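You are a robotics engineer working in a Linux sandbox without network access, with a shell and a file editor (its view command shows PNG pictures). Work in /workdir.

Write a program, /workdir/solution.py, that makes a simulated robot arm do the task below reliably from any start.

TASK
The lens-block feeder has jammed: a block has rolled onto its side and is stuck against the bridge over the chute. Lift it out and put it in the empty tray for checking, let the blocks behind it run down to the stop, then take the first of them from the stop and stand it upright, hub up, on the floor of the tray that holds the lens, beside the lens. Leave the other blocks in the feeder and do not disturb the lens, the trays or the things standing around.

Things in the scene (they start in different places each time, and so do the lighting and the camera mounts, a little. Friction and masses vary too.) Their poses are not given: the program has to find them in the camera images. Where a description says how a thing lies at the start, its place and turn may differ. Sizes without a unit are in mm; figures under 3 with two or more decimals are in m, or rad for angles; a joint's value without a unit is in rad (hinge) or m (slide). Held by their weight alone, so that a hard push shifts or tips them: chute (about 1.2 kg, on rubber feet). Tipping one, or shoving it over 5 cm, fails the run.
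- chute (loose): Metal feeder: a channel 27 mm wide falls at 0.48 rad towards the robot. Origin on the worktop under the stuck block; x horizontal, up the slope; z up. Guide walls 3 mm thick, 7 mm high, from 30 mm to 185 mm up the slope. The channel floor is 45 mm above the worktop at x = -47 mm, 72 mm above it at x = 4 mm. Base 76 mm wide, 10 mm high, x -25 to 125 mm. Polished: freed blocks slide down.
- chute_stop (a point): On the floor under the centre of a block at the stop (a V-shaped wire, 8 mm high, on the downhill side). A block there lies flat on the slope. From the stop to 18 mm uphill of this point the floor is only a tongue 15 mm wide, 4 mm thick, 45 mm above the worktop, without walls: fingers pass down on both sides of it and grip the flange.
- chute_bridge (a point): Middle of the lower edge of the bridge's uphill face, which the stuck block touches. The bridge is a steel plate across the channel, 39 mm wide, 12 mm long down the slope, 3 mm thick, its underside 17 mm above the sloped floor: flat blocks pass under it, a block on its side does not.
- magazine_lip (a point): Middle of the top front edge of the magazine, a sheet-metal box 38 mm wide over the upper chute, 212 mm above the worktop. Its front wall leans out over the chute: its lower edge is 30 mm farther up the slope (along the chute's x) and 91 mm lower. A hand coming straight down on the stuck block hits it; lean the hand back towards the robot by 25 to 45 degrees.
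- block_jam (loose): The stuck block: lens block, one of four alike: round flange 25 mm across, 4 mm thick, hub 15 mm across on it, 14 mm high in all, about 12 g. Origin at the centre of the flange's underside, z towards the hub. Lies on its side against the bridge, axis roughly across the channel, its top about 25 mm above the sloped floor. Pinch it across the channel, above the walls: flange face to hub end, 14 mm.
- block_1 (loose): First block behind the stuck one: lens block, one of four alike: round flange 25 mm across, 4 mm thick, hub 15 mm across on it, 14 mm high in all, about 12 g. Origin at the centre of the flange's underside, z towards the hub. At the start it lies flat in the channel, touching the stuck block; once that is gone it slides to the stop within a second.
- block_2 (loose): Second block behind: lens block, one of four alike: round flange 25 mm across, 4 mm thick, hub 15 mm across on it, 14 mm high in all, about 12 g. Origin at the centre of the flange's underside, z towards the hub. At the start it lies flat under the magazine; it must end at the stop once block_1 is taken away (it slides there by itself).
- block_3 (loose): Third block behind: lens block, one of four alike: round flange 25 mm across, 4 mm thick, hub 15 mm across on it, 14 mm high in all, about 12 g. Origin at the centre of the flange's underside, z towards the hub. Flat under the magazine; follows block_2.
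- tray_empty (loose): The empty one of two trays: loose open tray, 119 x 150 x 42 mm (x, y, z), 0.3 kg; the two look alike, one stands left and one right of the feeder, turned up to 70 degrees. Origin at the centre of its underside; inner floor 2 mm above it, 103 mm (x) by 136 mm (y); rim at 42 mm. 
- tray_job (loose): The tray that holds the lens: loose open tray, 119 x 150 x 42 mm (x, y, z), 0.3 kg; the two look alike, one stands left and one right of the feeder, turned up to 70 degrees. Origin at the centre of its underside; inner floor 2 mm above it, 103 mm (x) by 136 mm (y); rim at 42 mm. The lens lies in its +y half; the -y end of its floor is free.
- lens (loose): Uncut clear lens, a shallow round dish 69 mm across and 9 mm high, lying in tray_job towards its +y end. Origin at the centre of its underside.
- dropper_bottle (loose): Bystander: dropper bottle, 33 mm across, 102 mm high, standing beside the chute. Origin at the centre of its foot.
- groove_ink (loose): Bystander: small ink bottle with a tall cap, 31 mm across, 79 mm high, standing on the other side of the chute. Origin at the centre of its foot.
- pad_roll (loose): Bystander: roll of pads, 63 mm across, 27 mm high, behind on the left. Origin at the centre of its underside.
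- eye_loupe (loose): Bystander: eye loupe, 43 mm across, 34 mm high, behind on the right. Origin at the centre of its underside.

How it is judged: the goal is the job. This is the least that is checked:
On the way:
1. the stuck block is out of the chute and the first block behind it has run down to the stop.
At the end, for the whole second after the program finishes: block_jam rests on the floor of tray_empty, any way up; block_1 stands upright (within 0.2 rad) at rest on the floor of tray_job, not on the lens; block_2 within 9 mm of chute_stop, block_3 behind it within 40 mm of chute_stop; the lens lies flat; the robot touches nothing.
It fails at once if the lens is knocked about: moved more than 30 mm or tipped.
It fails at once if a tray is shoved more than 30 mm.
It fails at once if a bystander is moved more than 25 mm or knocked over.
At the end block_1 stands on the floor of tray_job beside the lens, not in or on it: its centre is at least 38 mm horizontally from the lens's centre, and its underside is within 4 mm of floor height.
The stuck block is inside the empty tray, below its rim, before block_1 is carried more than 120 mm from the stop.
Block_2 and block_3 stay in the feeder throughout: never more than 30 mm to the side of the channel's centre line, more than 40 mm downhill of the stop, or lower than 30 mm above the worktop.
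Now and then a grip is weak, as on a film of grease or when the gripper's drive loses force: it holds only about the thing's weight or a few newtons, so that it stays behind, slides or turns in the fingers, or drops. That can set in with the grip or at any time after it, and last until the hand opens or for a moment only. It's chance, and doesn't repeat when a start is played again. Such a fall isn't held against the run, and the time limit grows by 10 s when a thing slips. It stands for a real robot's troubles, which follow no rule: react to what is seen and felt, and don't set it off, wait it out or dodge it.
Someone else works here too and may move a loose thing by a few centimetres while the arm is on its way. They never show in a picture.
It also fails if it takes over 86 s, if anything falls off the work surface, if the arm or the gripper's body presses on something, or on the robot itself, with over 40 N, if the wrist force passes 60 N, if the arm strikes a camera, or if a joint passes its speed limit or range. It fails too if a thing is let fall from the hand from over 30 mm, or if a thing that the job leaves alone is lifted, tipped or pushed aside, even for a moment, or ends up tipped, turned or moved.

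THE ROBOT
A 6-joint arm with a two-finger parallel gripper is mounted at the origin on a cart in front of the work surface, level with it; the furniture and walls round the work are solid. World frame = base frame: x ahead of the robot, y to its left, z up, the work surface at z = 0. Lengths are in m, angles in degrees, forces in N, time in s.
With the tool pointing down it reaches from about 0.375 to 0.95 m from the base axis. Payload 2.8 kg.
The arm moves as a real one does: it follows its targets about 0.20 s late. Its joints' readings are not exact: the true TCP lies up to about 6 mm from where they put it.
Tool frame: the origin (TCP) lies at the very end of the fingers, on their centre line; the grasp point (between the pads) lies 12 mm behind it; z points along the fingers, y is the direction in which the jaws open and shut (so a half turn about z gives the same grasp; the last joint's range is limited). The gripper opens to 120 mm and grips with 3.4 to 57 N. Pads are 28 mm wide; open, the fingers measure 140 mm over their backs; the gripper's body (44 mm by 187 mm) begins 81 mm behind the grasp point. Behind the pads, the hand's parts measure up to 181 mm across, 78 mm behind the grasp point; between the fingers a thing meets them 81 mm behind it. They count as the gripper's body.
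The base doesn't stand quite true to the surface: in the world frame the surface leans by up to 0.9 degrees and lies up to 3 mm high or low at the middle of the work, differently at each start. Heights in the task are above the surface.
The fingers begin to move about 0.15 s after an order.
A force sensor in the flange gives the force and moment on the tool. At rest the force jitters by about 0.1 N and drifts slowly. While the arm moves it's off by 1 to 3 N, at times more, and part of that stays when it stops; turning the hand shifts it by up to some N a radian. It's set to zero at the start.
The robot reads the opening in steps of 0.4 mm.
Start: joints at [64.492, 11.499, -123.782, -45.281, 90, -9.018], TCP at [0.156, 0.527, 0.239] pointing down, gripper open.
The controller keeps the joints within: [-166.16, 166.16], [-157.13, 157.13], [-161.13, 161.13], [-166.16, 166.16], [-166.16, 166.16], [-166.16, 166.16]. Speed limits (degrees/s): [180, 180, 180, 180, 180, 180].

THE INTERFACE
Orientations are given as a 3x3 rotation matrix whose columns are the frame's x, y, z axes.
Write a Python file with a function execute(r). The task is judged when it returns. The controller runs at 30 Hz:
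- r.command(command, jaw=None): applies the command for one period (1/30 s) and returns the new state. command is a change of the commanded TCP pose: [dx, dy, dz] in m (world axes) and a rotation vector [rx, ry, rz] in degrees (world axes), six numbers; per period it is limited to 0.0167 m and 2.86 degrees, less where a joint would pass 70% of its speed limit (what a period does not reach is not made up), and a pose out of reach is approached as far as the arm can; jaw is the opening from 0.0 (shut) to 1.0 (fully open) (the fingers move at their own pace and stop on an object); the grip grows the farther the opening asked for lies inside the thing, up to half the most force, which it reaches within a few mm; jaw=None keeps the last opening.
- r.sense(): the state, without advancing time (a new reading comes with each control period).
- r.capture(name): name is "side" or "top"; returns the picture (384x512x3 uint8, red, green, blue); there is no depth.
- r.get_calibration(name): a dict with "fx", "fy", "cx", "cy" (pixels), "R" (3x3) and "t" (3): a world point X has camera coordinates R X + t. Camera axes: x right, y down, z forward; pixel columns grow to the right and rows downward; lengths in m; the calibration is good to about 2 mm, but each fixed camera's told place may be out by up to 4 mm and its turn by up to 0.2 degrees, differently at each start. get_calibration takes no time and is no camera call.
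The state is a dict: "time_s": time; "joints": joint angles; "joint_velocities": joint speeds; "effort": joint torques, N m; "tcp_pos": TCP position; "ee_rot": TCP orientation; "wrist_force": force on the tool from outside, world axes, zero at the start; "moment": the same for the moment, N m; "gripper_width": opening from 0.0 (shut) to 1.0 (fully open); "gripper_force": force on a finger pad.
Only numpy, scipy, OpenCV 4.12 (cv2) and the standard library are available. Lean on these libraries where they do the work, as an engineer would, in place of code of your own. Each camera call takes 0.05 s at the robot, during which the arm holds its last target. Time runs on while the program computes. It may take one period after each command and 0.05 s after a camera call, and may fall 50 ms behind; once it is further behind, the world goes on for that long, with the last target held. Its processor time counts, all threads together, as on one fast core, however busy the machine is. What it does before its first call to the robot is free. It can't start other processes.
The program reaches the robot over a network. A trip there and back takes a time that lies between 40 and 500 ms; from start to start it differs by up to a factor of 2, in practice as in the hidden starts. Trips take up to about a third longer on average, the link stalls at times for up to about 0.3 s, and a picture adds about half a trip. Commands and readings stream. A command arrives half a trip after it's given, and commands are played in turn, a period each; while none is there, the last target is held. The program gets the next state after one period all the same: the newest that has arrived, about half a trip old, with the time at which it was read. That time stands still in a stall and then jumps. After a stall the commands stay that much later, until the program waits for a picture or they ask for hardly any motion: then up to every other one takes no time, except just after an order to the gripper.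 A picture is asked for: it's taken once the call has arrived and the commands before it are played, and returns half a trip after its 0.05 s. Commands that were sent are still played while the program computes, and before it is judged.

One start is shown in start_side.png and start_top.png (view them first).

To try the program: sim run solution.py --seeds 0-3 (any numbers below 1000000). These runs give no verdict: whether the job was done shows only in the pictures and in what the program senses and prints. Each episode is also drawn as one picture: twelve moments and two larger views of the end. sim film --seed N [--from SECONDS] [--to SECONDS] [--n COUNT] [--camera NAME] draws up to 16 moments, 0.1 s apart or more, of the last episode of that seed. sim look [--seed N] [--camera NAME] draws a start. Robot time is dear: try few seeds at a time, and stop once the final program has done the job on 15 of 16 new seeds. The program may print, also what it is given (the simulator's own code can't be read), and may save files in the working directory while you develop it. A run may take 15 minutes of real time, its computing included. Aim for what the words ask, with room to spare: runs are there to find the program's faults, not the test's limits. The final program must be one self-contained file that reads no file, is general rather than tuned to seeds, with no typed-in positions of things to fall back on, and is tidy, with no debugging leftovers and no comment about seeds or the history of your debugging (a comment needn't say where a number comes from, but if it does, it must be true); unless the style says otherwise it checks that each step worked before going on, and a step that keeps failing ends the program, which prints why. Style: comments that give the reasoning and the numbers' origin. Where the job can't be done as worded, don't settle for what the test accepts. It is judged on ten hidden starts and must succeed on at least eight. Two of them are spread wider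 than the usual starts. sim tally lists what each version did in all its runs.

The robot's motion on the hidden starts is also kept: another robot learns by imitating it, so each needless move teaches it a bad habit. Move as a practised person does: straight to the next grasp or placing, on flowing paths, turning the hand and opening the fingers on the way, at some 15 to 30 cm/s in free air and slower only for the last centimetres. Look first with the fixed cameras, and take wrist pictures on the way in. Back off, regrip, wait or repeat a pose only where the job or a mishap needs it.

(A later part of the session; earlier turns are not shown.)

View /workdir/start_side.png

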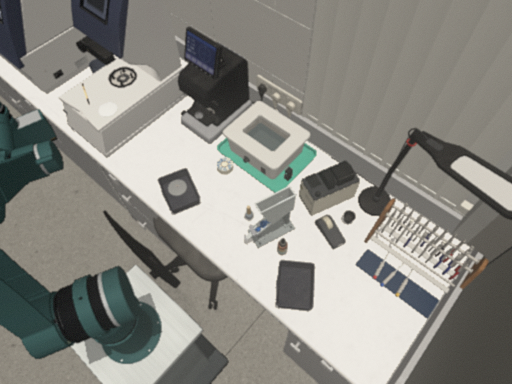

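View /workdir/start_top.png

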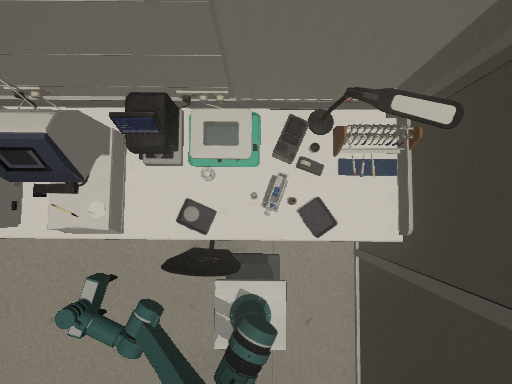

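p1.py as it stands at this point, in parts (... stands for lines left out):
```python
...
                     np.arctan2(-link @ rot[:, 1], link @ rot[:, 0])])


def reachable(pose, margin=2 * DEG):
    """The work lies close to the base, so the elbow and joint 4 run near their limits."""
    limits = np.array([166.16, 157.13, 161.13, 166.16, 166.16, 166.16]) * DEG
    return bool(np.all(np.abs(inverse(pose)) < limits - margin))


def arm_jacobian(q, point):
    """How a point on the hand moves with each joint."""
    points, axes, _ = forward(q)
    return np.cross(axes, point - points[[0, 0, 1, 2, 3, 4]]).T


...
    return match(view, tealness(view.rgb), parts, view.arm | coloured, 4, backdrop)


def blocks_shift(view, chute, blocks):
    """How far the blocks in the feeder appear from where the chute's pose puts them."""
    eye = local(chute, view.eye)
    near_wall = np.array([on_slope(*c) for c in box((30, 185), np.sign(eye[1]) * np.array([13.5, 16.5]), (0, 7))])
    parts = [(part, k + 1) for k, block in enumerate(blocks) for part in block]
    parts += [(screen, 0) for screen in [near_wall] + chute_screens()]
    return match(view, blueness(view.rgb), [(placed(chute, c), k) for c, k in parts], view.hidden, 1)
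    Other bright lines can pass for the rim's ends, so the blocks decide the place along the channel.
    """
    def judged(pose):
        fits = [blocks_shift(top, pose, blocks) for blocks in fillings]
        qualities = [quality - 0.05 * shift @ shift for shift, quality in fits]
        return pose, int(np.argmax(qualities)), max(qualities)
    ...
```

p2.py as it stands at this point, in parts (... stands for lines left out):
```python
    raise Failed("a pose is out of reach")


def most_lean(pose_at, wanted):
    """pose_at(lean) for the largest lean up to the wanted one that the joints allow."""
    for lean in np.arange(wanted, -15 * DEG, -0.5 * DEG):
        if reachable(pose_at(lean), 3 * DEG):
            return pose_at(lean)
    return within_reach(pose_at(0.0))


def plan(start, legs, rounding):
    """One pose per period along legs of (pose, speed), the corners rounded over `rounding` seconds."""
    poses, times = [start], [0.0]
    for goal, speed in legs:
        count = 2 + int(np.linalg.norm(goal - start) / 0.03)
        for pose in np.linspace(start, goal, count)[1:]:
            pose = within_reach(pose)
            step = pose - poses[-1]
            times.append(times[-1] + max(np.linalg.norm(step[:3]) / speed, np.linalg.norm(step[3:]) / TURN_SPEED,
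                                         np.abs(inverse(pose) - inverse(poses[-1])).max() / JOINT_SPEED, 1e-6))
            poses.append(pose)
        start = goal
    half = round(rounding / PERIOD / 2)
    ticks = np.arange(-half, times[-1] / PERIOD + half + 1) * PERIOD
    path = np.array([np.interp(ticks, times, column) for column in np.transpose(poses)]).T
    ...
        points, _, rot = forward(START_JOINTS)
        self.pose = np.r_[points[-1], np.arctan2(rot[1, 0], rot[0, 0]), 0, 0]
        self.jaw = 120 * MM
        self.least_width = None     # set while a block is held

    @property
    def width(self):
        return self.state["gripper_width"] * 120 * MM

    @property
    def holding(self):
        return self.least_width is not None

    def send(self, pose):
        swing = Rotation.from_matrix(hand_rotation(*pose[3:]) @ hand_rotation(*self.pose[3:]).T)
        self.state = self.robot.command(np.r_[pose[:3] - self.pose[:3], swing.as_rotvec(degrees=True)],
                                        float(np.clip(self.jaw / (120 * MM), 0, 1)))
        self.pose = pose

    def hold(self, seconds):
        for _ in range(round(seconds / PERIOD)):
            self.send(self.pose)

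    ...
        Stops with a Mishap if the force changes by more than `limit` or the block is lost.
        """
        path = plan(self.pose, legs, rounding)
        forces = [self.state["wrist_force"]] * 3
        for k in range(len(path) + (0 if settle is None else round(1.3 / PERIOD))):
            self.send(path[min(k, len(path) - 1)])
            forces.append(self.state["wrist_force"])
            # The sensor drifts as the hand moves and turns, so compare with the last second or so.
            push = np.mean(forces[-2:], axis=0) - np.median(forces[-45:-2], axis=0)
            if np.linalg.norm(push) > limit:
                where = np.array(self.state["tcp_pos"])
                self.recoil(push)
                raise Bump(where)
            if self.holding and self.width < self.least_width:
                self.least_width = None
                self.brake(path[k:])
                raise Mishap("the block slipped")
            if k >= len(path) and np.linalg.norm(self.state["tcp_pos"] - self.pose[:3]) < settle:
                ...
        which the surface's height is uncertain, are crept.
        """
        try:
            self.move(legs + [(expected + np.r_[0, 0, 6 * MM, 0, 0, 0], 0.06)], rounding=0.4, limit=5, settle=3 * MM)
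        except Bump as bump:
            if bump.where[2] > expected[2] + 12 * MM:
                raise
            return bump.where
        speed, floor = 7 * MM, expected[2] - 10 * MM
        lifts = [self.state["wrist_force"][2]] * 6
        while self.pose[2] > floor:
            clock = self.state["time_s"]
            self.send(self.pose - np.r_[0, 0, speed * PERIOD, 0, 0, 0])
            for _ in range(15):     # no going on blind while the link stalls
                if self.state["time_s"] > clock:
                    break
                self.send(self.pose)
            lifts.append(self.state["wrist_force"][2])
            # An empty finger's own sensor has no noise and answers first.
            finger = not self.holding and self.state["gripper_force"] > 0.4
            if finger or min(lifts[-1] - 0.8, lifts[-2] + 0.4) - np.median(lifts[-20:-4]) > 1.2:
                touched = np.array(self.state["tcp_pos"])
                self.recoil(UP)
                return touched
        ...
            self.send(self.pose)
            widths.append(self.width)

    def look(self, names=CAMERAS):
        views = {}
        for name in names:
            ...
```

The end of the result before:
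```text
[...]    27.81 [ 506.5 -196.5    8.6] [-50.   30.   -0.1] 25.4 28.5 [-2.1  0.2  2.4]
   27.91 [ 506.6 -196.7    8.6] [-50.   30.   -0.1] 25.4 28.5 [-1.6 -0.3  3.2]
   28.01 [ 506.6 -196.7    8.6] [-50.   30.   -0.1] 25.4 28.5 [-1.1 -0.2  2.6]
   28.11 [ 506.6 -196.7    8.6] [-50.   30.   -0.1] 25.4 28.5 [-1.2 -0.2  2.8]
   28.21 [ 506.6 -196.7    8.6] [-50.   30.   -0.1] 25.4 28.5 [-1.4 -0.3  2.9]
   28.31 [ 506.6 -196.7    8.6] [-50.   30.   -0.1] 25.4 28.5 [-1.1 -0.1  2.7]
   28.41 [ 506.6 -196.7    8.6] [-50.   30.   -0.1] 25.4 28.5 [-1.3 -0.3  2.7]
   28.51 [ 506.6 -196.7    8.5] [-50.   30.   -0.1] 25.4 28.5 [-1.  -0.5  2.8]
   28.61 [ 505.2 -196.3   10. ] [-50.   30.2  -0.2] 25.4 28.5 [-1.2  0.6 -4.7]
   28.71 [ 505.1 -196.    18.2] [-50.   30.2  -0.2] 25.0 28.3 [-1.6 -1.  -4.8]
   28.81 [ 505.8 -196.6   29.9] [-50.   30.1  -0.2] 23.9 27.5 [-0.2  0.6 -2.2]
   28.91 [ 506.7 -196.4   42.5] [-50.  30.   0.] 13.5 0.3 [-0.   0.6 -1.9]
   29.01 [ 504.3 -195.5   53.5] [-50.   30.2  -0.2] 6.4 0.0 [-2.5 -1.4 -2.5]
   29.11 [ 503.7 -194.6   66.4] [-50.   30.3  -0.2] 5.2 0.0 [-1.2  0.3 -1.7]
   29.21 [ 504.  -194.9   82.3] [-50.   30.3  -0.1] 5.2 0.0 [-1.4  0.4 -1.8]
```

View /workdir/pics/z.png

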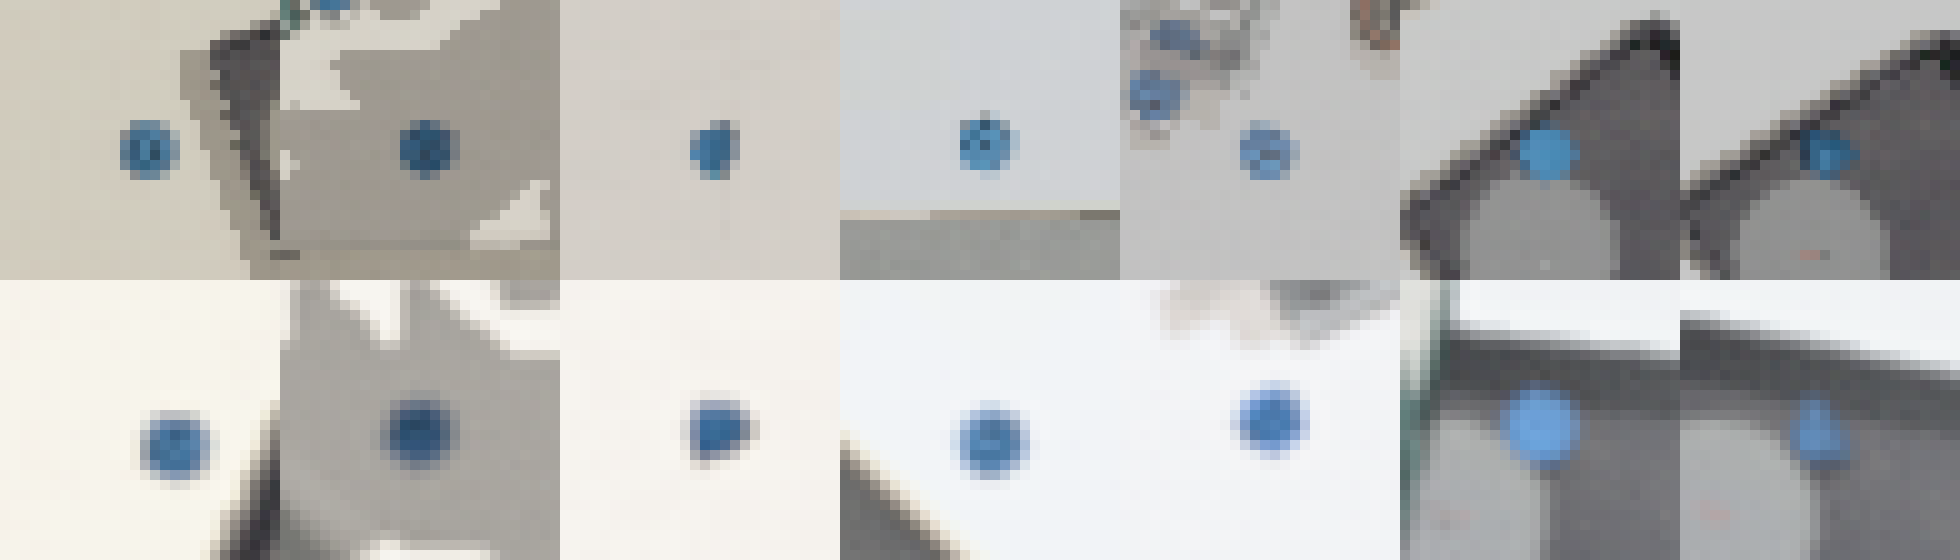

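```bash
cd /workdir; cat > t13.py <<'E'
from lib import *
import pickle,glob,io,contextlib,re
np.set_printoptions(precision=3,suppress=True,linewidth=220)
for f in sorted(glob.glob('data/x3_*.pkl')+glob.glob('data/x4_*.pkl')+glob.glob('data/i1_*')):
    d=pickle.load(open(f,'rb'));R=[]
    for l in d['log']:
        P,ax,_=forward(l['joints']*DEG);R.append((np.hypot(*P[2,:2]),P[2,2],*l['joints'][2:4],*l['effort'][1:4]))
    R=np.array(R);low=np.where(R[:,1]<.26,R[:,0],9)
    W=[View(n,im,d['cal'][n],st) for n,im,st in d['pics']];sc=Scene(dict(top=W[0],side=W[1]));v=[w for w in W if w.name=='top'][-1];o=[]
    for sp in sc.loose_spots(v):
        b=io.StringIO()
        with contextlib.redirect_stdout(b): sc.examine({'top':v},sp)
        e=eval(b.getvalue().split('\n')[0][8:]);o.append((sc.inside('job',sp),round(e[2][0]-max(e[0][0],e[1][0]),3)))
    print(f,R[low.argmin()],np.abs(R[:,2:]).max(0),sorted(o))
d=pickle.load(open('data/ex2.pkl','rb'));im=d['pics'][0][0];K=d['cal']['side']
from util import proj
from util import load
d=load(3);K=d['cal_side'];I=cv2.resize(np.uint8(255*(d['side'][0][...,::-1]/255.)**.6),None,fx=4,fy=4,interpolation=2)
a=np.linspace(0,6.28,60)
for r,z,c in ((.06,.1,(0,0,255)),(.06,.2,(255,0,0)),(.09,0,(0,255,0))):
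    cv2.polylines(I,[(proj(K,np.c_[r*np.cos(a),r*np.sin(a),a*0+z])*4).astype(np.int32)],True,c)
cv2.imwrite('pics/z.png',I[950:,100:900])
E
OMP_NUM_THREADS=1 python3 t13.py
```

View /workdir/pics/z.png

```text
data/i1_0.pkl [   0.174    0.223 -150.891 -144.012  -21.436    4.105   -7.104] [155.406 152.927  67.351  19.933   8.422] [(False, 0.13), (True, -0.018)]
data/i1_1.pkl [   0.127    0.214 -155.898 -159.869  -25.937   -0.002   -6.756] [159.273 163.439  69.941  24.856   8.444] [(False, -0.023), (True, -0.009)]
data/i1_2.pkl [   0.13     0.206 -154.687 -160.171  -27.346   -0.384   -6.734] [159.497 163.056  70.572  19.578   8.401] [(False, -0.027), (True, -0.005)]
data/i1_3.pkl [   0.131    0.209 -154.829 -156.906  -29.162   -0.181   -6.73 ] [159.551 159.411  71.178  19.875   8.398] [(False, 0.027), (True, -0.011)]
data/i1_4.pkl [   0.14     0.206 -153.523 -158.014  -29.101    0.352   -6.684] [159.52  160.569  69.911  18.756   8.409] [(False, 0.129), (True, -0.024)]
data/i1_5.pkl [   0.168    0.239 -153.004 -140.39    -7.539    5.687   -7.57 ] [159.44  165.216  73.544  17.396   8.608] [(False, 0.003), (False, 0.064)]
data/i1_6.pkl [   0.136    0.207 -154.185 -158.626  -25.633    0.68    -6.829] [159.526 165.3    70.868  20.234   8.407] [(False, -0.012), (False, 0.149)]
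data/i1_7.pkl [   0.182    0.234 -150.619 -138.846  -10.903    5.975   -7.47 ] [158.724 160.357  74.49   23.867   8.42 ] [(False, 0.112), (True, 0.069)]
data/x3_0.pkl [   0.174    0.223 -150.895 -144.104  -21.575    4.059   -7.101] [155.465 152.956  68.904  19.812   8.419] [(False, 0.102), (True, -0.016)]
data/x3_1.pkl [   0.126    0.214 -155.944 -160.045  -25.938   -0.046   -6.761] [159.307 163.614  69.75   24.854   8.452] [(False, 0.115), (True, -0.011)]
data/x3_10.pkl [   0.188    0.26  -151.391 -136.261    2.647    8.9     -8.097] [159.442 162.466  70.27   18.078   8.379] []
data/x3_11.pkl [   0.192    0.258 -150.766 -126.453  -42.193   -8.164   -0.816] [154.021 164.393  69.008  19.131   8.373] [(False, 0.131), (True, -0.002)]
data/x3_12.pkl [   0.17     0.219 -151.061 -145.867  -22.411    3.442   -7.082] [156.591 154.357  68.057  24.825   8.408] [(False, -0.006), (True, -0.014)]
data/x3_13.pkl [   0.121    0.216 -156.837 -160.584  -25.053   -0.283   -6.742] [159.561 164.867  69.192  19.743   8.453] [(False, 0.043), (True, -0.016)]
data/x3_14.pkl [   0.175    0.258 -153.197 -136.87   -56.622   -8.961    0.429] [158.101 159.046  71.304  24.819   8.422] []
data/x3_15.pkl [   0.137    0.24  -157.212 -155.484  -66.801  -13.481    0.499] [159.484 165.596  69.109  21.314   8.403] [(False, 0.172), (True, 0.003)]
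data/x3_2.pkl [   0.13     0.206 -154.63  -160.145  -27.286   -0.428   -6.73 ] [159.454 162.963  70.868  20.969   8.402] [(False, 0.043), (True, -0.007)]
data/x3_3.pkl [   0.131    0.207 -154.701 -157.163  -29.078   -0.254   -6.72 ] [159.562 159.447  71.782  20.234   8.388] [(False, 0.144), (True, -0.008)]
data/x3_8.pkl [   0.174    0.215 -150.223 -144.883  -26.539    3.256   -6.935] [158.281 149.852  69.018  24.831   8.406] [(False, 0.036), (True, -0.021)]
data/x3_9.pkl [   0.179    0.221 -149.957 -141.285  -24.81     4.13    -7.002] [159.416 147.103  67.371  16.727   8.389] [(False, 0.047), (True, -0.016)]
data/x4_10.pkl [   0.181    0.224 -149.985 -138.541  -26.262    4.293   -6.973] [159.439 151.197  68.782  20.489   8.331] [(False, 0.102), (True, -0.004)]
data/x4_14.pkl [   0.176    0.224 -150.758 -142.984  -17.189    4.629   -7.264] [158.064 158.774  72.655  24.823   8.393] [(False, 0.082), (True, -0.006)]
data/x4_15.pkl [   0.141    0.212 -153.96  -153.321  -28.067    0.374   -6.826] [159.822 165.282  71.975  18.96    8.4  ] [(False, 0.166), (True, -0.008)]
```

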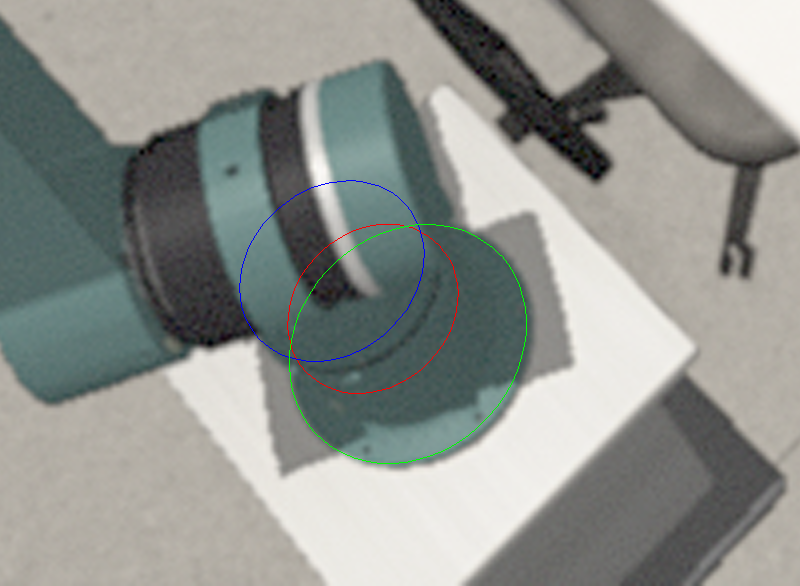

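```bash
cd /workdir; python3 - <<'E'
s=open('p1.py').read()
a=s.index("def reachable");b=s.index("def arm_jacobian")
s=s[:a]+'''def reachable(pose, margin=2 * DEG):
    """The work lies close to the base: the elbow and joint 4 run near their limits, and a leaning
    hand swings the wrist (40 mm in radius) towards the base column (70 mm)."""
    q = inverse(pose)
    limits = np.array([166.16, 157.13, 161.13, 166.16, 166.16, 166.16]) * DEG
    wrist_from_column = UPPER_ARM * np.sin(q[1]) + FOREARM * np.sin(q[1] - q[2])
    return bool(np.all(np.abs(q) < limits - margin) and wrist_from_column > 0.122 + 0.1 * margin)


'''+s[b:]
s=s.replace('''def blocks_shift(view, chute, blocks):
    """How far the blocks in the feeder appear from where the chute's pose puts them."""''','''def blocks_shift(view, chute, blocks, alike=False):
    """How far the blocks in the feeder appear from where the chute's pose puts them.

    Each block may be lit differently, unless `alike`: then one that is missing spoils the fit.
    """''').replace("parts = [(part, k + 1) for k, block in enumerate(blocks)","parts = [(part, 1 if alike else k + 1) for k, block in enumerate(blocks)")
s=s.replace("fits = [blocks_shift(top, pose, blocks) for blocks in fillings]","fits = [blocks_shift(top, pose, blocks, alike=True) for blocks in fillings]")
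open('p1.py','w').write(s)

s=open('p2.py').read()
s=s.replace('''def most_lean(pose_at, wanted):
    """pose_at(lean) for the largest lean up to the wanted one that the joints allow."""
    for lean in np.arange(wanted, -15 * DEG, -0.5 * DEG):
        if reachable(pose_at(lean), 3 * DEG):
            return pose_at(lean)
    return within_reach(pose_at(0.0))
''','''def most_lean(pose_at, wanted):
    """pose_at(lean) for the largest lean up to the wanted one that the joints allow, with a little to spare."""
    for lean in np.arange(wanted, -15 * DEG, -DEG):
        pose = pose_at(lean)
        if reachable(pose, 3 * DEG):
            return pose
    return within_reach(pose_at(0.0))


def shifted(pose, offset):
    return pose + np.r_[offset, 0, 0, 0]


def raised(pose, height):
    return shifted(pose, height * UP)


def eased(pose):
    """The pose with its lean cut back, if need be, so that the fingertips can be where it says."""
    return most_lean(lambda lean: np.r_[pose[:4], lean, pose[5]], pose[4])
''')
s=s.replace('''        self.least_width = None     # set while a block is held
''','''        self.holding = False
        self.forces = [self.state["wrist_force"]] * 6
''')
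s=s.replace('''    @property
    def holding(self):
        return self.least_width is not None

''','')
s=s.replace("        self.pose = pose\n\n    def hold","        self.pose = pose\n        self.forces = self.forces[-200:] + [self.state[\"wrist_force\"]]\n\n    def hold")
s=s.replace('''        forces = [self.state["wrist_force"]] * 3
''','')
a=s.index('            forces.append(self.state["wrist_force"])');b=s.index('                where = np.array')
s=s[:a]+'''            # The sensor drifts as the hand moves and turns, so compare with the last second or so;
            # a contact that is letting go only brings the force back to its long-run level.
            now = np.mean(self.forces[-2:], axis=0)
            push = now - np.median(self.forces[-45:-2], axis=0)
            if np.linalg.norm(push) > limit and np.linalg.norm(now - np.median(self.forces, axis=0)) > 0.7 * limit:
'''+s[b:]
s=s.replace('''            if self.holding and self.width < self.least_width:
                self.least_width = None
''','''            if self.holding and self.width < self.jaw + MM:
                self.holding = False
''')
s=s.replace("(expected + np.r_[0, 0, 6 * MM, 0, 0, 0], 0.06)","(raised(expected, 6 * MM), 0.06)").replace("self.send(self.pose - np.r_[0, 0, speed * PERIOD, 0, 0, 0])","self.send(raised(self.pose, -speed * PERIOD))")
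s=s.replace('''        speed, floor = 7 * MM, expected[2] - 10 * MM
        lifts = [self.state["wrist_force"][2]] * 6
''','''        speed, floor = 7 * MM, expected[2] - 9 * MM
''')
a=s.index('            lifts.append(');b=s.index('                touched = np.array(self.state')
s=s[:a]+'''            # An empty finger's own sensor has no noise and answers first. The wrist's jitters by
            # 0.5 N on the move, so two readings in a row must stand out.
            finger = not self.holding and self.state["gripper_force"] > 0.4
            lifts = np.array(self.forces[-20:])[:, 2]
            lifts -= np.median(lifts[:-4])
            if finger or (lifts[-1] > 2 and lifts[-2] > 0.8):
'''+s[b:]
s=s.replace('''    def look(self''','''    def grip(self, narrowest, widest):
        """Closes the fingers; true if their opening shows that they hold what was meant.

        The pads give, so a firm grip reads up to 2 mm less than the thing's width. They are asked
        to close well beyond that, so that they keep a block that turns and show when it is gone.
        """
        self.set_jaw(5 * MM, 0.4)
        if narrowest < self.width < widest and self.state["gripper_force"] < 10:
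            print(f"{self.state['time_s']:.1f} s: the grip feels weak; gripping again")
            self.set_jaw(self.width + 3 * MM, 0.1)
            self.set_jaw(5 * MM, 0.2)
        print('closed', round(self.width * 1e3, 1), round(self.state['gripper_force'], 1), self.state['time_s'])
        self.holding, self.gripped = narrowest < self.width < widest, self.width
        return self.holding

    def look(self''')
s=s.replace("        self.holding = False\n        self.forces","        self.holding, self.gripped = False, 0.0     # whether a block is held; the opening when it was gripped\n        self.forces")
open('p2.py','w').write(s)

s=open('p3.py').read()
a=s.index("        top, middle = views[\"top\"], spot + 9");b=s.index("        middle = top.at_height(top.pixels(middle) + shift")
s=s[:a]+'''        top, middle = views["top"], spot + 9 * MM * UP

        def fit(view, kind, heading):
            offset = self.apparent(view, None, middle) - self.apparent(top, None, middle)
            parts = [(part, 1) for part in lying_block(kind, heading, spot)]
            parts += [(wall, 0) for name, tray in self.trays.items() if self.inside(name, spot)
                      for wall in tray_screens(view, tray.pose)]
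            return match(view, blueness(view.rgb), [(c + offset, layer) for c, layer in parts], view.hidden, 1)

        kind, heading = "up", 0.0
        shift, quality = fit(top, kind, heading)
        sides = {heading: fit(top, "side", heading) for heading in np.arange(0, 360, 20) * DEG}
        best = max(quality for _, quality in sides.values())
        print('examine', round(quality, 3), round(best, 3))
        if max(quality, best) < 0.6:
            return None
        # In test pictures a side outline beat the round one by at most 0.003 on flat blocks and by
        # at least 0.027 on blocks that lay on their side.
        if best > quality + 0.016:
            others = [view for view in views.values() if view is not top]
            kind = "side"
            heading = max(sides, key=lambda h: sides[h][1] + sum(max(fit(v, kind, h)[1], 0.6) for v in others))
            shift = sides[heading][0]
'''+s[b:]
s=s.replace("            print('face', kind, np.sort(face / np.median(face)).round(2))\n","            print('face', np.sort(face / np.median(face)).round(2))\n")
s=s.replace('''            kind = "up" if face.min() < 0.9 * np.median(face) else "down"
''','''            if face.min() > 0.88 * np.median(face):
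                kind = "down"
                middle = top.at_height(top.pixels(middle) + fit(top, kind, 0)[0] - shift, middle[2])
''')
s=s.replace('''            fillings = [jammed_blocks(self.lie), flat_blocks(S_STOP, 3)]''','''            fillings = [jammed_blocks(self.lie), flat_blocks(S_STOP, 3), flat_blocks(S_STOP, 2)]''')
s=s[:s.index("# ---------------------------------------------------------------- the job")]
s+='''# ---------------------------------------------------------------- the job

ATTEMPTS = 6
JAM_OPENING = 31 * MM   # clears the stuck block however it lies; the fingertips still land on the bridge
HOVER = 0.095           # fingertips' height over a tray: a hanging block clears the rim by over 30 mm


def around(point, reach):
    """A patch of points just above the worktop."""
    return box(*[np.linspace(-reach, reach, 5)] * 2, [0.01]) + (*point[:2], 0)


class Job:
    def __init__(self, robot):
        self.arm = Arm(robot)
        self.scene = Scene(self.arm.look())
        self.survey = self.scene.survey
        self.exit = []      # legs that lead out of a tight place; they flow into the next move
        self.doubt = None   # points to look at before going on, after something went wrong
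        self.level = 0.0    # the lean at which to set the held block down
        self.below = 0.0    # how far the held block hangs below the fingertips
        self.lower = 0.0    # mm by which a missed try has lowered the pinch on the stuck block

    # ------------------------------------------------------------ getting about

    def over_chute(self, point, lean, roll=0.0):
        """Nominal hand pose at a point in chute coordinates, facing up the channel."""
        pose = self.scene.chute.pose
        return np.r_[placed(pose, [point])[0], pose[2], lean, roll]

    def at_chute(self, point, lean):
        """The pose to command there, leaning less than asked if the joints do not allow it."""
        return eased(self.survey.for_arm(self.scene.chute.slot, self.over_chute(point, lean)))

    def setting_off_from(self):
        return self.exit[-1][0] if self.exit else self.arm.pose

    def travel(self, goal, settle=None):
        """Leaves by the pending exit, then takes the lowest arc to the goal that clears everything."""
        start, legs, self.exit = self.setting_off_from(), self.exit, []
        hand = hand_points(max(self.arm.jaw, self.arm.width), carrying=self.arm.holding)
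        needed = min(18 * MM, self.scene.clearance([start, goal], hand).min() - 2 * MM)
        routes = [[]] + [[np.r_[via[:2], max(via[2], height), via[3:]]
                          for via in (start + share * (goal - start), goal + share * (start - goal))]
                         for height, share in ((0.11, 0.25), (0.14, 0.25), (0.14, 0.1), (0.16, 0.0), (0.25, 0.0))]
        for route in routes:
            corners = [start, *route, goal]
            poses = [within_reach(pose) for a, b in zip(corners, corners[1:]) for pose in np.linspace(a, b, 12)]
            if self.scene.clearance(poses, hand).min() > needed:
                break
        self.arm.move(legs + [(pose, FREE_SPEED) for pose in corners[1:]], limit=9, settle=settle)

    def look_from_aside(self, points, names=CAMERAS):
        """Moves as little as will let the named cameras see the points, and looks."""
        start, options = self.setting_off_from(), []
        for swing, radius in product(np.arange(-0.7, 0.71, 0.1), (0.41, 0.47, max(0.41, np.hypot(*start[:2]) - 0.06))):
            azimuth = np.arctan2(start[1], start[0]) + swing
            pose = np.r_[radius * np.cos(azimuth), radius * np.sin(azimuth), 0.145, start[3] + swing, 0, 0]
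            if reachable(pose) and self.scene.clearance([pose], hand_points(self.arm.jaw))[0] > 25 * MM:
                cost = np.linalg.norm(pose[:3] - start[:3])
                for name, weight in zip(names, (3, 0.8)):
                    view = self.scene.first[name]
                    hidden = np.float32(view.occlusion(inverse(pose), self.arm.jaw)[1])
                    cost += weight * view.sample(hidden, points).mean()
                options.append((cost, tuple(pose)))
        self.travel(np.array(min(options)[1]), settle=8 * MM)
        views = self.arm.look(names)
        self.scene.update(views["top"])
        return views

    def check_on(self, name, names=("top",)):
        """A last look before reaching in, since things get moved while the arm is on its way."""
        views = self.arm.look(names)
        if name in self.scene.update(views["top"]):
            thing = self.scene.chute if name == "chute" else self.scene.trays[name]
            views = self.look_from_aside(around(thing.pose, 0.11), names)
            if name in self.scene.update(views["top"]):
                raise Failed(f"the {name if name == 'chute' else name + ' tray'} has been moved and cannot be found")
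            if name == "chute":
                raise Mishap("the feeder has been moved")
        return views

    def best_pose(self, poses, opening, enough, least=1.5 * MM):
        """Of some nominal poses, the quickest to get to among those with `enough` room, else the
        roomiest; None if even that has less than `least`."""
        poses = [pose for pose in poses if reachable(pose, 3 * DEG) and reachable(raised(pose, 0.03))
                 and abs(pose[3] - np.arctan2(pose[1], pose[0])) < 130 * DEG]
        if not poses:
            return None
        hand, now = hand_points(opening), self.setting_off_from()
        room = np.min([self.scene.clearance([raised(pose, h) for pose in poses], hand) for h in (0, 0.03)], axis=0)
        # A millimetre of room is worth 20 degrees of turning or 10 cm of travel.
        effort = [abs(pose[3] - now[3]) / (20 * DEG) + np.linalg.norm(pose[:2] - now[:2]) / 0.1 for pose in poses]
        best = np.argmax(np.where(room > least, np.minimum(room, enough) / MM - effort, -np.inf))
        return poses[best] if room[best] > least else None

    # ------------------------------------------------------------ grasping

    def pad_at(self, lean, lie, gap, start, through):
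        """Nominal pose for the pinch, told by the tip edge of one pad (the lower, if the hand rolls).

        The edge lies `gap` mm from the hand's centre line, begins at s = start and passes through
        the point (s, y, n). The hand rolls 15 degrees towards the hub; more would put the lower
        finger's back on the wall.
        """
        roll = -lie * 15 * DEG
        along, across, _ = (SLOPE_ROT.T @ hand_rotation(0, lean, roll)).T
        tcp = np.array(through) + along * ((start - through[0]) / along[0] + 14) + (lie or -1) * gap * across
        return self.over_chute(on_slope(*tcp), lean, roll)

    def pinch(self, lie):
        """The pose in which to close on the stuck block. Leaning past the slope lifts the pads'
        uphill ends away from the next block; joint 4 seldom allows more than 37 degrees."""
        def pose(lean):
            rise = np.tan(lean - SLOPE)
            start = 49.5 + 10 * rise    # 3.5 mm clear of the bridge, which ends at s = 46
            dip = max(0, -rise)         # with too little lean the uphill ends hang low instead
            if lie:     # midway between the wall (9.6 mm, rolled) and the hub's end (13.6 mm)
                nominal = self.pad_at(lean, lie, 7, start, (S_JAM, lie * 11, 11.6 + 10 * dip - self.lower))
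            else:       # on the flange's rim, as deep as the 7 mm walls allow
                nominal = self.pad_at(lean, lie, 12, start, (start, -13.5, 8.5 + 28 * dip))
            return self.survey.for_arm(self.scene.chute.slot, nominal)
        return most_lean(pose, 37 * DEG)

    def touch_bridge(self, lie):
        """Comes in from the hover and lets one fingertip find the height of the bridge."""
        slot = self.scene.chute.slot

        def nominal(lean):
            # The pad's rear corner lands mid-bridge; when rolled, 4.5 mm outside the pad's face.
            through = (40 if lean > SLOPE else 46, (lie or -1) * 15, 20 + 4.5 * np.tan(15 * DEG) * abs(lie))
            return self.pad_at(lean, lie, JAM_OPENING / MM / 2, 40, through)

        expected = most_lean(lambda lean: self.survey.for_arm(slot, nominal(lean)), 37 * DEG)
        touched = self.arm.land([(eased(raised(expected, 0.025)), 0.2)], expected)
        if touched is None:
            raise Mishap("the bridge was not where it was seen")
        normal = turn(2, expected[3]) @ SLOPE_ROT[:, 2]
        print('touch', round(normal @ (touched - expected[:3]) * 1e3, 1), 'lie', lie, 'lean', round(expected[4] / DEG), self.arm.state['time_s'])
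        self.survey.add_touch(slot, nominal(expected[4]), touched, normal, 0.3 * MM)

    def take_jam(self):
        """Pinches the stuck block across the channel, from flange face to hub end.

        The 28 mm pads do not fit the 25 mm between the bridge and the next block's hub, and the
        tipped block's hub end is no higher than that hub. So the hand rolls with the block: one
        finger reaches down to the hub end, beside the next hub; the other stays above it, on the
        flange. That leaves 2 mm either way in height, less than the cameras can tell, so the lower
        finger touches the bridge on its way in. A toppled block is taken by its flange's rim.
        """
        arm, scene = self.arm, self.scene
        arm.jaw = JAM_OPENING
        # From here both cameras see the hand, close to where it will grip, as well as the feeder.
        self.travel(self.at_chute((-0.06, 0, 0.15), 20 * DEG), settle=3 * MM)
        scene.measure_hand(self.check_on("chute", CAMERAS))
        lie = scene.lie
        self.touch_bridge(lie)
        uphill, _, normal = (turn(2, scene.chute.pose[2]) @ SLOPE_ROT).T
        goal = self.pinch(lie)
        arm.move([(eased(shifted(goal, 13.5 * MM * normal)), 0.035), (goal, 0.035)],
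                 rounding=0.25, limit=20, settle=2 * MM)
        narrow, wide = (11.3 * MM, 16.5 * MM), (18.5 * MM, 26 * MM)
        if not arm.grip(*(narrow if lie else wide)) and arm.width > narrow[0]:
            # The opening shows that the block lies the other way.
            lie = 0 if lie else -1
            arm.set_jaw(JAM_OPENING, 0.15)
            goal = self.pinch(lie)
            arm.move([(goal, 0.02)], rounding=0.25, settle=1.5 * MM)
            arm.grip(*(narrow if lie else wide))
        if not arm.holding:
            if lie and arm.width < narrow[0]:   # only the flange's top was caught
                self.lower = 1.5
            raise Mishap(f"the fingers closed to {arm.width / MM:.0f} mm on the stuck block")
        self.level, self.below = 0.0, (16 if lie else 7) * MM
        # The block's waist is under the bridge's edge, so it first backs the queue up a little.
        self.exit = [(shifted(goal, 4.5 * MM * uphill + 2.5 * MM * normal), 0.025),
                     (eased(shifted(goal, 8 * MM * uphill + 28 * MM * normal)), NEAR_SPEED),
                     (self.at_chute((-0.045, 0, 0.135), min(goal[4], 25 * DEG)), 0.18)]

    def go_before_stop(self):
        """Goes to where the top camera sees the stop just ahead of the fingers, and looks."""
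        self.travel(self.at_chute((-0.08, 0, 0.115), 15 * DEG), settle=0.012)
        views = self.check_on("chute")
        self.scene.measure_hand(views)
        self.scene.measure_blocks(views, self.scene.chute, flat_blocks(S_STOP, 3))
        return views

    def take_from_stop(self):
        """Grips the flange of the block at the stop, square to the slope if the joints allow."""
        def grasp(lean, above=0, uphill=0):
            # The tips pass 4 mm below the flange and stay 6 mm short of the wide floor.
            return self.at_chute(on_slope(S_STOP - 2.5 + uphill, 0, above - 4), lean)

        arm, goal = self.arm, grasp(SLOPE)
        lean = goal[4]
        arm.jaw = 37 * MM
        arm.move([(grasp(lean, 30, -3), 0.18), (grasp(lean, 10, -1), 0.07), (goal, 0.04)],
                 rounding=0.35, limit=5, settle=2.5 * MM)
        if not arm.grip(21 * MM, 27 * MM):
            raise Mishap(f"the fingers closed to {arm.width / MM:.0f} mm at the stop")
        self.level, self.below = lean - SLOPE, 0.0
        # Joint friction drags the hand 3 mm downhill as it sets off, so it aims uphill, off the wire.
        self.exit = [(grasp(lean, 3, 4), 0.025), (grasp(lean, 24, 2), NEAR_SPEED),
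                     (self.at_chute((-0.07, 0, 0.095), lean - 8 * DEG), 0.18)]

    def loose_grasp(self, block, tilt):
        """Nominal pose, with the fingertips on the floor, and opening for a dropped block; or None.

        With a tilt, the jaws close across the flange and the hand leans that far towards the hub
        (any way, if the hub points down), so that leaning the other way rights the block.
        """
        options = []
        for yaw in np.arange(-180, 180, 10) * DEG:
            if block.kind == "side" and abs(wrap(yaw - block.heading, np.pi if tilt else np.pi / 2)) > 11 * DEG:
                continue
            lean = -tilt if np.cos(yaw - block.heading) > 0 else tilt
            # Leaning, the tips stop past the block, so that the flange's middle is 7 mm inside the pads.
            for ahead in [11 * MM * np.sin(lean)] if tilt else (0, -6 * MM, 6 * MM):
                tips = block.spot + turn(2, yaw) @ (ahead, 0, 14 * MM * np.sin(tilt))
                options.append(np.r_[tips, yaw, lean, 0])
        # As a last resort the fingers may brush something, but not while leaning.
        for opening, least in [(38 * MM, 4 * MM), (31 * MM, 4 * MM if tilt else -2 * MM)]:
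            pose = self.best_pose(options, opening, 8 * MM, least)
            if pose is not None:
                return pose, opening
        return None

    def take_loose(self, block, tilts=()):
        """Picks a dropped block up, with the first of the tilts that there is room for, or else upright."""
        arm = self.arm
        grasp = next(filter(None, (self.loose_grasp(block, tilt) for tilt in (*tilts, 0.0))), None)
        if grasp is None:
            raise Failed("the dropped block lies where the fingers cannot get at it")
        pose, arm.jaw = grasp
        goal = self.survey.for_arm(block.slot, pose)
        self.travel(raised(goal, 0.075))
        legs = [(raised(goal, 0.02), 0.15)]
        if self.scene.on_lens(block.spot):      # a touch could rock the lens
            arm.move(legs + [(raised(goal, 2 * MM), 0.025)], limit=3, settle=1.5 * MM)
        else:
            arm.land(legs, goal)
        if not arm.grip(11.3 * MM, 27 * MM):
            raise Mishap(f"the fingers closed to {arm.width / MM:.0f} mm on the dropped block")
        self.level, self.below = pose[4], 0.0
        self.exit = [(raised(goal, 0.075), 0.12)]

    # ------------------------------------------------------------ setting down

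    def set_down(self, goal, opening):
        """Lowers the block until it or a fingertip touches, lets go, and arranges the way out."""
        arm = self.arm
        if self.exit or np.linalg.norm(arm.pose[:2] - goal[:2]) > 0.045 or abs(arm.pose[3] - goal[3]) > 25 * DEG:
            self.travel(np.r_[goal[:2], HOVER, goal[3:]])
        if abs(arm.width - arm.gripped) > 2.5 * MM:     # it has slid in the fingers and may hang lower
            goal = raised(goal, 5 * MM)
        touched = arm.land([(np.r_[goal[:2], HOVER - 0.025, goal[3:]], 0.17), (raised(goal, 0.02), 0.17)], goal)
        print('set down', None if touched is None else round((touched - goal[:3])[2] * 1e3, 1), round(arm.width * 1e3, 1), arm.state['time_s'])
        arm.holding = False
        arm.set_jaw(opening, 0.2)
        self.exit = [(raised(arm.pose, 0.02), 0.1), (np.r_[arm.pose[:2], HOVER - 0.01, arm.pose[3:]], 0.2)]

    def put_in(self, name):
        """Carries the block to the middle of the empty tray, or to the free end of the job tray."""
        scene, opening = self.scene, 32 * MM

        def place():
            tray, spots = scene.trays[name], np.zeros((1, 3))
            if name == "job":
                spots = box((-0.018, 0, 0.018), -np.sign(scene.lens[1]) * np.array([0.032, 0.038]), [0])
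            # The floor is 2 mm thick; touches came 1 mm higher than that on average.
            height = 3 * MM + max(self.below, 14 * MM * abs(np.sin(self.level)))
            pose = self.best_pose([np.r_[spot[:2], height, yaw, self.level, 0] for spot in placed(tray.pose, spots)
                                   for yaw in np.arange(-180, 180, 10) * DEG],
                                  opening, 14 * MM if name == "job" else 25 * MM)
            if pose is None:
                raise Failed(f"there is no room for the hand in the {name} tray")
            return self.survey.for_arm(tray.slot, pose)

        goal, known = place(), scene.trays[name]
        self.travel(np.r_[goal[:2], HOVER, goal[3:]], settle=0.02)
        self.check_on(name)
        self.set_down(goal if scene.trays[name] is known else place(), opening)

    def tip_over(self, block):
        """Turns a block that lies wrongly by up to 90 degrees and sets it down on the open bench.

        From hub down it ends on its side. From its side (117 degrees from upright) it ends well
        within the 67 degrees from which it settles on its flange. If there is no room to lean where
        it lies, it is only carried out.
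        """
        self.take_loose(block, np.array([45, 38, 30]) * DEG)
        lean = -np.sign(self.level) * 45 * DEG
        # Heading across the line to the base, the wrist can lean both ways, as a further turn needs.
        places = [np.r_[x, y, 14 * MM * abs(np.sin(lean)), np.arctan2(y, x) + swing, lean, 0] for x, y, swing
                  in product((0.39, 0.42, 0.45, 0.48), np.arange(-0.45, 0.46, 0.03), (-np.pi / 2, np.pi / 2))]
        room = np.min([self.scene.clearance([np.r_[p[:2], 0.01, p[3], way * DEG, 0] for p in places], hand_points(0.06))
                       for way in (-45, 45)], axis=0)
        roomy = min(0.02, room.max() - 5 * MM)
        place = self.best_pose([p for p, space in zip(places, room) if space > roomy], 34 * MM, roomy)
        if place is None:
            raise Failed("there is no free place to turn the block over")
        self.set_down(self.survey.for_arm(None, place), 34 * MM)

    # ------------------------------------------------------------ the two steps

    def keep_trying(self, attempt, aim):
        """Repeats an attempt until it reports success, backing out after each mishap."""
        arm = self.arm
        for _ in range(ATTEMPTS):
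            try:
                if attempt():
                    return
            except Mishap as mishap:
                print(f"{arm.state['time_s']:.1f} s: {mishap}")
                if arm.holding:
                    arm.hold(0.3)
                else:
                    arm.set_jaw(max(arm.width, min(arm.width + 6 * MM, 34 * MM), 28 * MM), 0.15)
                here = arm.pose
                at_feeder = np.linalg.norm(here[:2] - self.scene.chute.pose[:2]) < 0.06 and here[2] > 0.03
                back = -hand_rotation(*here[3:])[:, 2] if at_feeder else UP
                self.exit = [(shifted(here, back * np.clip(0.12 - here[2], 0, 0.07)), 0.12)]
                self.doubt = np.vstack([around(here, 0.07), self.scene.channel()])
        raise Failed(f"{ATTEMPTS} attempts did not {aim}")

    def search(self, wanted, still_in_feeder):
        """Looks for a lost block where it is in doubt, then behind the arm.

        Returns the views and the block, or None for the block if it has stayed in the feeder.
        """
        scene = self.scene
        for _ in range(2):
            views = self.look_from_aside(self.doubt)
            top = views["top"]
            blocks = (scene.examine(views, spot) for spot in scene.loose_spots(top) if wanted(spot))
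            block = next(filter(None, blocks), None)
            print('search', block)
            if block is not None or still_in_feeder(views):
                self.doubt = None
                return views, block
            bench = box(np.arange(0.33, 0.62, 0.02), np.arange(-0.55, 0.56, 0.02), [0.01])
            self.doubt = np.vstack([bench[top.sample(np.float32(top.hidden), bench) > 0], scene.channel()])
        raise Failed("the block is neither in its place in the feeder nor in sight on the bench")

    def clear_jam(self):
        """One attempt to get the stuck block into the empty tray, from wherever it is by now."""
        scene, block = self.scene, None
        if self.doubt is not None and not self.arm.holding:
            views, block = self.search(lambda spot: True, lambda views: not scene.in_feeder(views, S_STOP))
            if block is None:
                scene.lie = scene.jam_lie(views, scene.chute.pose)
        self.doubt = None
        if block is None or not scene.inside("empty", block.spot):
            if block is not None:
                self.take_loose(block)
            elif not self.arm.holding:
                self.take_jam()
            self.put_in("empty")
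        views = self.go_before_stop()
        if block is None or not scene.inside("empty", block.spot):
            if not any(scene.inside("empty", spot) for spot in scene.loose_spots(views["top"])):
                self.doubt = around(scene.trays["empty"].pose, 0.08)
                return False
        if not scene.in_feeder(views, S_STOP):
            raise Failed("the stuck block is out, but the others have not run down to the stop")
        return True

    def is_placed(self, block):
        scene = self.scene
        return (block is not None and block.kind == "up" and scene.inside("job", block.spot)
                and np.linalg.norm((block.spot - scene.lens_centre())[:2]) > 44 * MM)

    def place_next(self):
        """One attempt to stand the next block beside the lens, from wherever it is by now."""
        scene, arm, block = self.scene, self.arm, None
        if self.doubt is not None and not arm.holding:
            # While the block is still at the stop, the third of the queue reaches past s = 64.
            views, block = self.search(lambda spot: not scene.inside("empty", spot),
                                       lambda views: scene.in_feeder(views, 64))
            if block is None:
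                self.go_before_stop()
        self.doubt = None
        if block is not None and block.kind != "up":
            self.tip_over(block)
            self.doubt = around(arm.pose, 0.04)
            return False
        if not self.is_placed(block):
            if block is not None:
                self.take_loose(block)
            elif not arm.holding:
                self.take_from_stop()
            self.put_in("job")
            # Drawing back uncovers the block: it may have turned in the fingers unnoticed.
            here = arm.pose
            views = self.look_from_aside(np.vstack([around(here, 0.02), scene.channel()[:10]]), ("top",))
            spots = [spot for spot in scene.loose_spots(views["top"]) if scene.inside("job", spot)]
            if not (spots and self.is_placed(scene.examine(views, spots[0]))):
                self.doubt = around(here, 0.06)
                return False
        if views["top"].in_sight(scene.channel()[:5]) > 0.9 and not scene.in_feeder(views, S_STOP):
            raise Failed("the block is placed, but the next one has not followed to the stop")
        return True


def execute(r):
    try:
        job = Job(r)
        job.keep_trying(job.clear_jam, "get the stuck block into the empty tray")
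        job.keep_trying(job.place_next, "stand the next block beside the lens")
        print("Done.")
    except Failed as failure:
        print("Giving up:", failure)
'''
s=s.replace('''            elif np.linalg.norm(spot - self.lens_centre()) < LENS_RADIUS - 5 * MM:
                spot[2] = 7 * MM''','''            elif self.on_lens(spot):
                spot[2] = 11 * MM''')
s=s.replace('''    def loose_spots(''','''    def on_lens(self, spot):
        return np.linalg.norm((spot - self.lens_centre())[:2]) < LENS_RADIUS - 3 * MM

    def loose_spots(''')
open('p3.py','w').write(s)
E
cat p1.py p2.py p3.py > lib.py; OMP_NUM_THREADS=1 python3 t11.py | grep -v -e 'empty \[' -e 'job \['
cat > t14.py <<'E'
from lib import *
from util import load
import time
for s in range(20):
    d=load(s);V={c:View(c,d[c][0],d['cal_'+c],d['s0']) for c in CAMERAS};t=time.process_time()
    sc=Scene(V);print(s,round(time.process_time()-t,2),sc.lie,round(fit_chute(V['top'],sc.chute.pose,.003,0,[jammed_blocks(-1)])[2],2),round(sc.blue,2),len(sc.loose_spots(V['top'])),end=' | ')
E
OMP_NUM_THREADS=1 python3 t14.py
python3 mkinj.py '5={2:28}' '6={2:70}' '7={2:170}' '9={2:120}' '13={2:220}' '16={2:150}'; ./go.sh dev.py 5,6,7,9,13,16 i2
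```

```text
12 chute [-30.4 -20.4  -6. ] [-26.3  -4.4   0.4] BAD
12 chute [-7.1 36.2  1.2] [-26.2  -4.8   0.7] BAD
12 chute [ 23.  -16.8  -1.6] [-26.2  -4.4   0.4] BAD
12 chute [-7.6 20.6  2.6] [-26.2  -4.3   0.4] BAD
12 chute [-3.7 40.7 -3.9] [-26.2  -4.3   0.4] BAD
Counter({('chute', True, 'ok'): 100, ('empty', True, 'ok'): 44, ('job', True, 'ok'): 30, ('chute', False, 'ok'): 21, ('job', True, 'lost'): 15, ('empty', False, 'ok'): 10, ('job', False, 'ok'): 10, ('empty', True, 'BAD'): 5, ('chute', True, 'BAD'): 5, ('job', True, 'BAD'): 5, ('empty', True, 'lost'): 1})
0 0.52 -1 0.89 0.12 0 | 1 0.44 -1 0.92 0.09 0 | 2 0.5 -1 0.82 0.13 0 | 3 0.41 -1 0.96 0.13 0 | 4 0.54 -1 0.97 0.12 0 | 5 0.57 -1 0.93 0.08 0 | 6 0.52 -1 0.93 0.1 0 | 7 0.53 -1 0.95 0.11 0 | 8 0.49 -1 0.92 0.08 0 | 9 0.4 -1 0.93 0.11 0 | 10 0.5 0 0.78 0.11 0 | 11 0.43 -1 0.89 0.11 0 | 12 0.39 -1 0.93 0.11 0 | 13 0.45 -1 0.94 0.09 0 | 14 0.52 0 0.74 0.13 0 | 15 0.38 -1 0.91 0.05 0 | 16 0.56 -1 0.95 0.1 0 | 17 0.91 -1 0.92 0.09 0 | 18 0.34 -1 0.93 0.13 0 | 19 0.36 -1 0.89 0.08 0 | seed 5: ran (27.71 s, 1.28 s of it while the program computed)
  peaks: {'wrist_N': 18.62, 'joint_speed': 0.48}
  printed:
    touch -1.8 lie -1 lean 34 7.3667
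    closed 13.5 26.6 9.2667
    9.4 s: the hand bumped into something
    10.4 s: the hand bumped into something
    11.1 s: the hand bumped into something
    set down 1.1 12.0 15.7083
    20.6 s: the grip feels weak; gripping again
    closed 22.8 28.5 21.6167
    INJECT 2 28 22.4
    23.3 s: the block slipped
    examine 0.938 0.933
    face [0.54 0.62 0.93 0.95 0.96 1.04 1.09 1.15 1.29 1.31]
    search Block(spot=array([0.341, 0.011, 0.   ]), kind='up', heading=0.0, slot=29)
    Giving up: the dropped block lies where the fingers cannot get at it
seed 6: ran (39.38 s, 1.05 s of it while the program computed)
  peaks: {'wrist_N': 20.65, 'joint_speed': 0.47}
  printed:
    touch 2.9 lie -1 lean 33 6.8667
    closed 12.0 28.5 8.975
    set down -1.2 12.3 14.65
    closed 22.8 28.5 20.3667
    INJECT 2 70 21.7083
    22.6 s: the block slipped
    examine 0.966 0.951
    face [0.65 0.69 0.85 0.95 0.99 1.01 1.02 1.06 1.2  1.21]
    search Block(spot=array([ 0.42 , -0.097,  0.   ]), kind='up', heading=0.0, slot=27)
    closed 22.8 28.5 30.2833
    set down -0.7 22.8 35.4583
    examine 0.98 0.971
    face [0.72 0.73 0.93 0.93 1.   1.   1.02 1.07 1.12 1.21]
    Done.
seed 7: ran (36.03 s, 1.44 s of it while the program computed)
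  peaks: {'wrist_N': 9.6, 'joint_speed': 0.45}
  printed:
    touch 1.5 lie -1 lean 37 6.6083
    closed 13.1 26.5 8.5417
    set down -0.6 12.3 13.9917
    closed 23.2 28.5 19.2
    INJECT 2 170 20.8
    21.7 s: the block slipped
    examine 0.983 0.965
    face [0.7  0.91 0.95 0.95 0.98 0.99 1.01 1.1  1.13 1.21 1.26 1.44]
    search Block(spot=array([ 0.472, -0.2  ,  0.011]), kind='up', heading=0.0, slot=27)
    closed 21.7 27.1 27.9333
    set down 1.6 21.7 32.1083
    examine 0.968 0.957
    face [0.66 0.68 0.69 0.76 1.   1.1  1.34 1.35 1.37]
    Done.
seed 9: ran (37.46 s, 0.73 s of it while the program computed)
  peaks: {'wrist_N': 54.15, 'joint_speed': 0.47}
  printed:
    touch -0.7 lie -1 lean 37 7.3417
    closed 14.6 23.5 9.275
    set down 0.3 12.3 14.3083
    closed 22.8 28.5 19.575
    INJECT 2 120 21.1417
    22.1 s: the block slipped
    examine 0.978 0.98
    face [0.65 0.89 0.94 0.95 0.96 1.   1.02 1.04 1.16 1.16 1.21]
    search Block(spot=array([0.484, 0.091, 0.   ]), kind='up', heading=0.0, slot=27)
    closed 22.4 28.3 28.9667
    set down -0.7 22.8 33.5083
    examine 0.979 0.969
    face [0.6  0.77 0.9  0.92 0.98 1.02 1.02 1.17 1.25 1.28]
    Done.
seed 13: ran (63.57 s, 1.97 s of it while the program computed)
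  peaks: {'wrist_N': 43.29, 'joint_speed': 0.47}
  printed:
    touch 1.8 lie -1 lean 30 6.7667
    closed 12.3 27.4 8.7667
    set down -1.8 12.0 14.15
    closed 22.8 28.5 19.6
    INJECT 2 220 21.5083
    22.9 s: the block slipped
    examine 0.899 0.959
    search Block(spot=array([0.415, 0.193, 0.   ]), kind='side', heading=np.float64(5.585053606381854), slot=27)
    closed 21.7 27.6 29.85
    29.9 s: the hand bumped into something
    set down -0.4 21.3 34.7333
    examine 0.914 0.957
    examine 0.928 0.966
    search Block(spot=array([0.44 , 0.397, 0.002]), kind='side', heading=np.float64(2.792526803190927), slot=31)
    closed 22.4 28.5 43.4
    set down 1.2 22.4 48.2333
    examine 0.971 0.97
    face [0.71 0.86 0.87 0.97 0.99 1.01 1.04 1.04 1.12 1.14]
    search Block(spot=array([0.395, 0.211, 0.   ]), kind='up', heading=0.0, slot=35)
    closed 22.4 28.5 54.8917
    set down 1.2 22.8 59.45
    examine 0.966 0.96
    face [0.63 0.77 0.83 0.95 0.99 1.01 1.08 1.11 1.14 1.25]
    Done.
seed 16: ran (37.99 s, 0.78 s of it while the program computed)
  peaks: {'wrist_N': 17.7, 'joint_speed': 0.42}
  printed:
    touch 1.8 lie -1 lean 37 6.45
    closed 13.1 26.0 8.2917
    set down -4.6 12.3 14.5917
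    closed 23.2 28.5 20.45
    INJECT 2 150 21.8833
    22.8 s: the block slipped
    examine 0.975 0.967
    face [0.64 0.7  0.9  0.95 0.96 1.04 1.07 1.14 1.22 1.27]
    search Block(spot=array([ 0.472, -0.204,  0.   ]), kind='up', heading=0.0, slot=27)
    closed 22.8 28.5 29.4583
    set down 0.5 22.8 34.1333
    examine 0.971 0.959
    face [0.44 0.98 0.99 1.   1.   1.08 1.18 1.24 1.28]
    Done.
6 run
```

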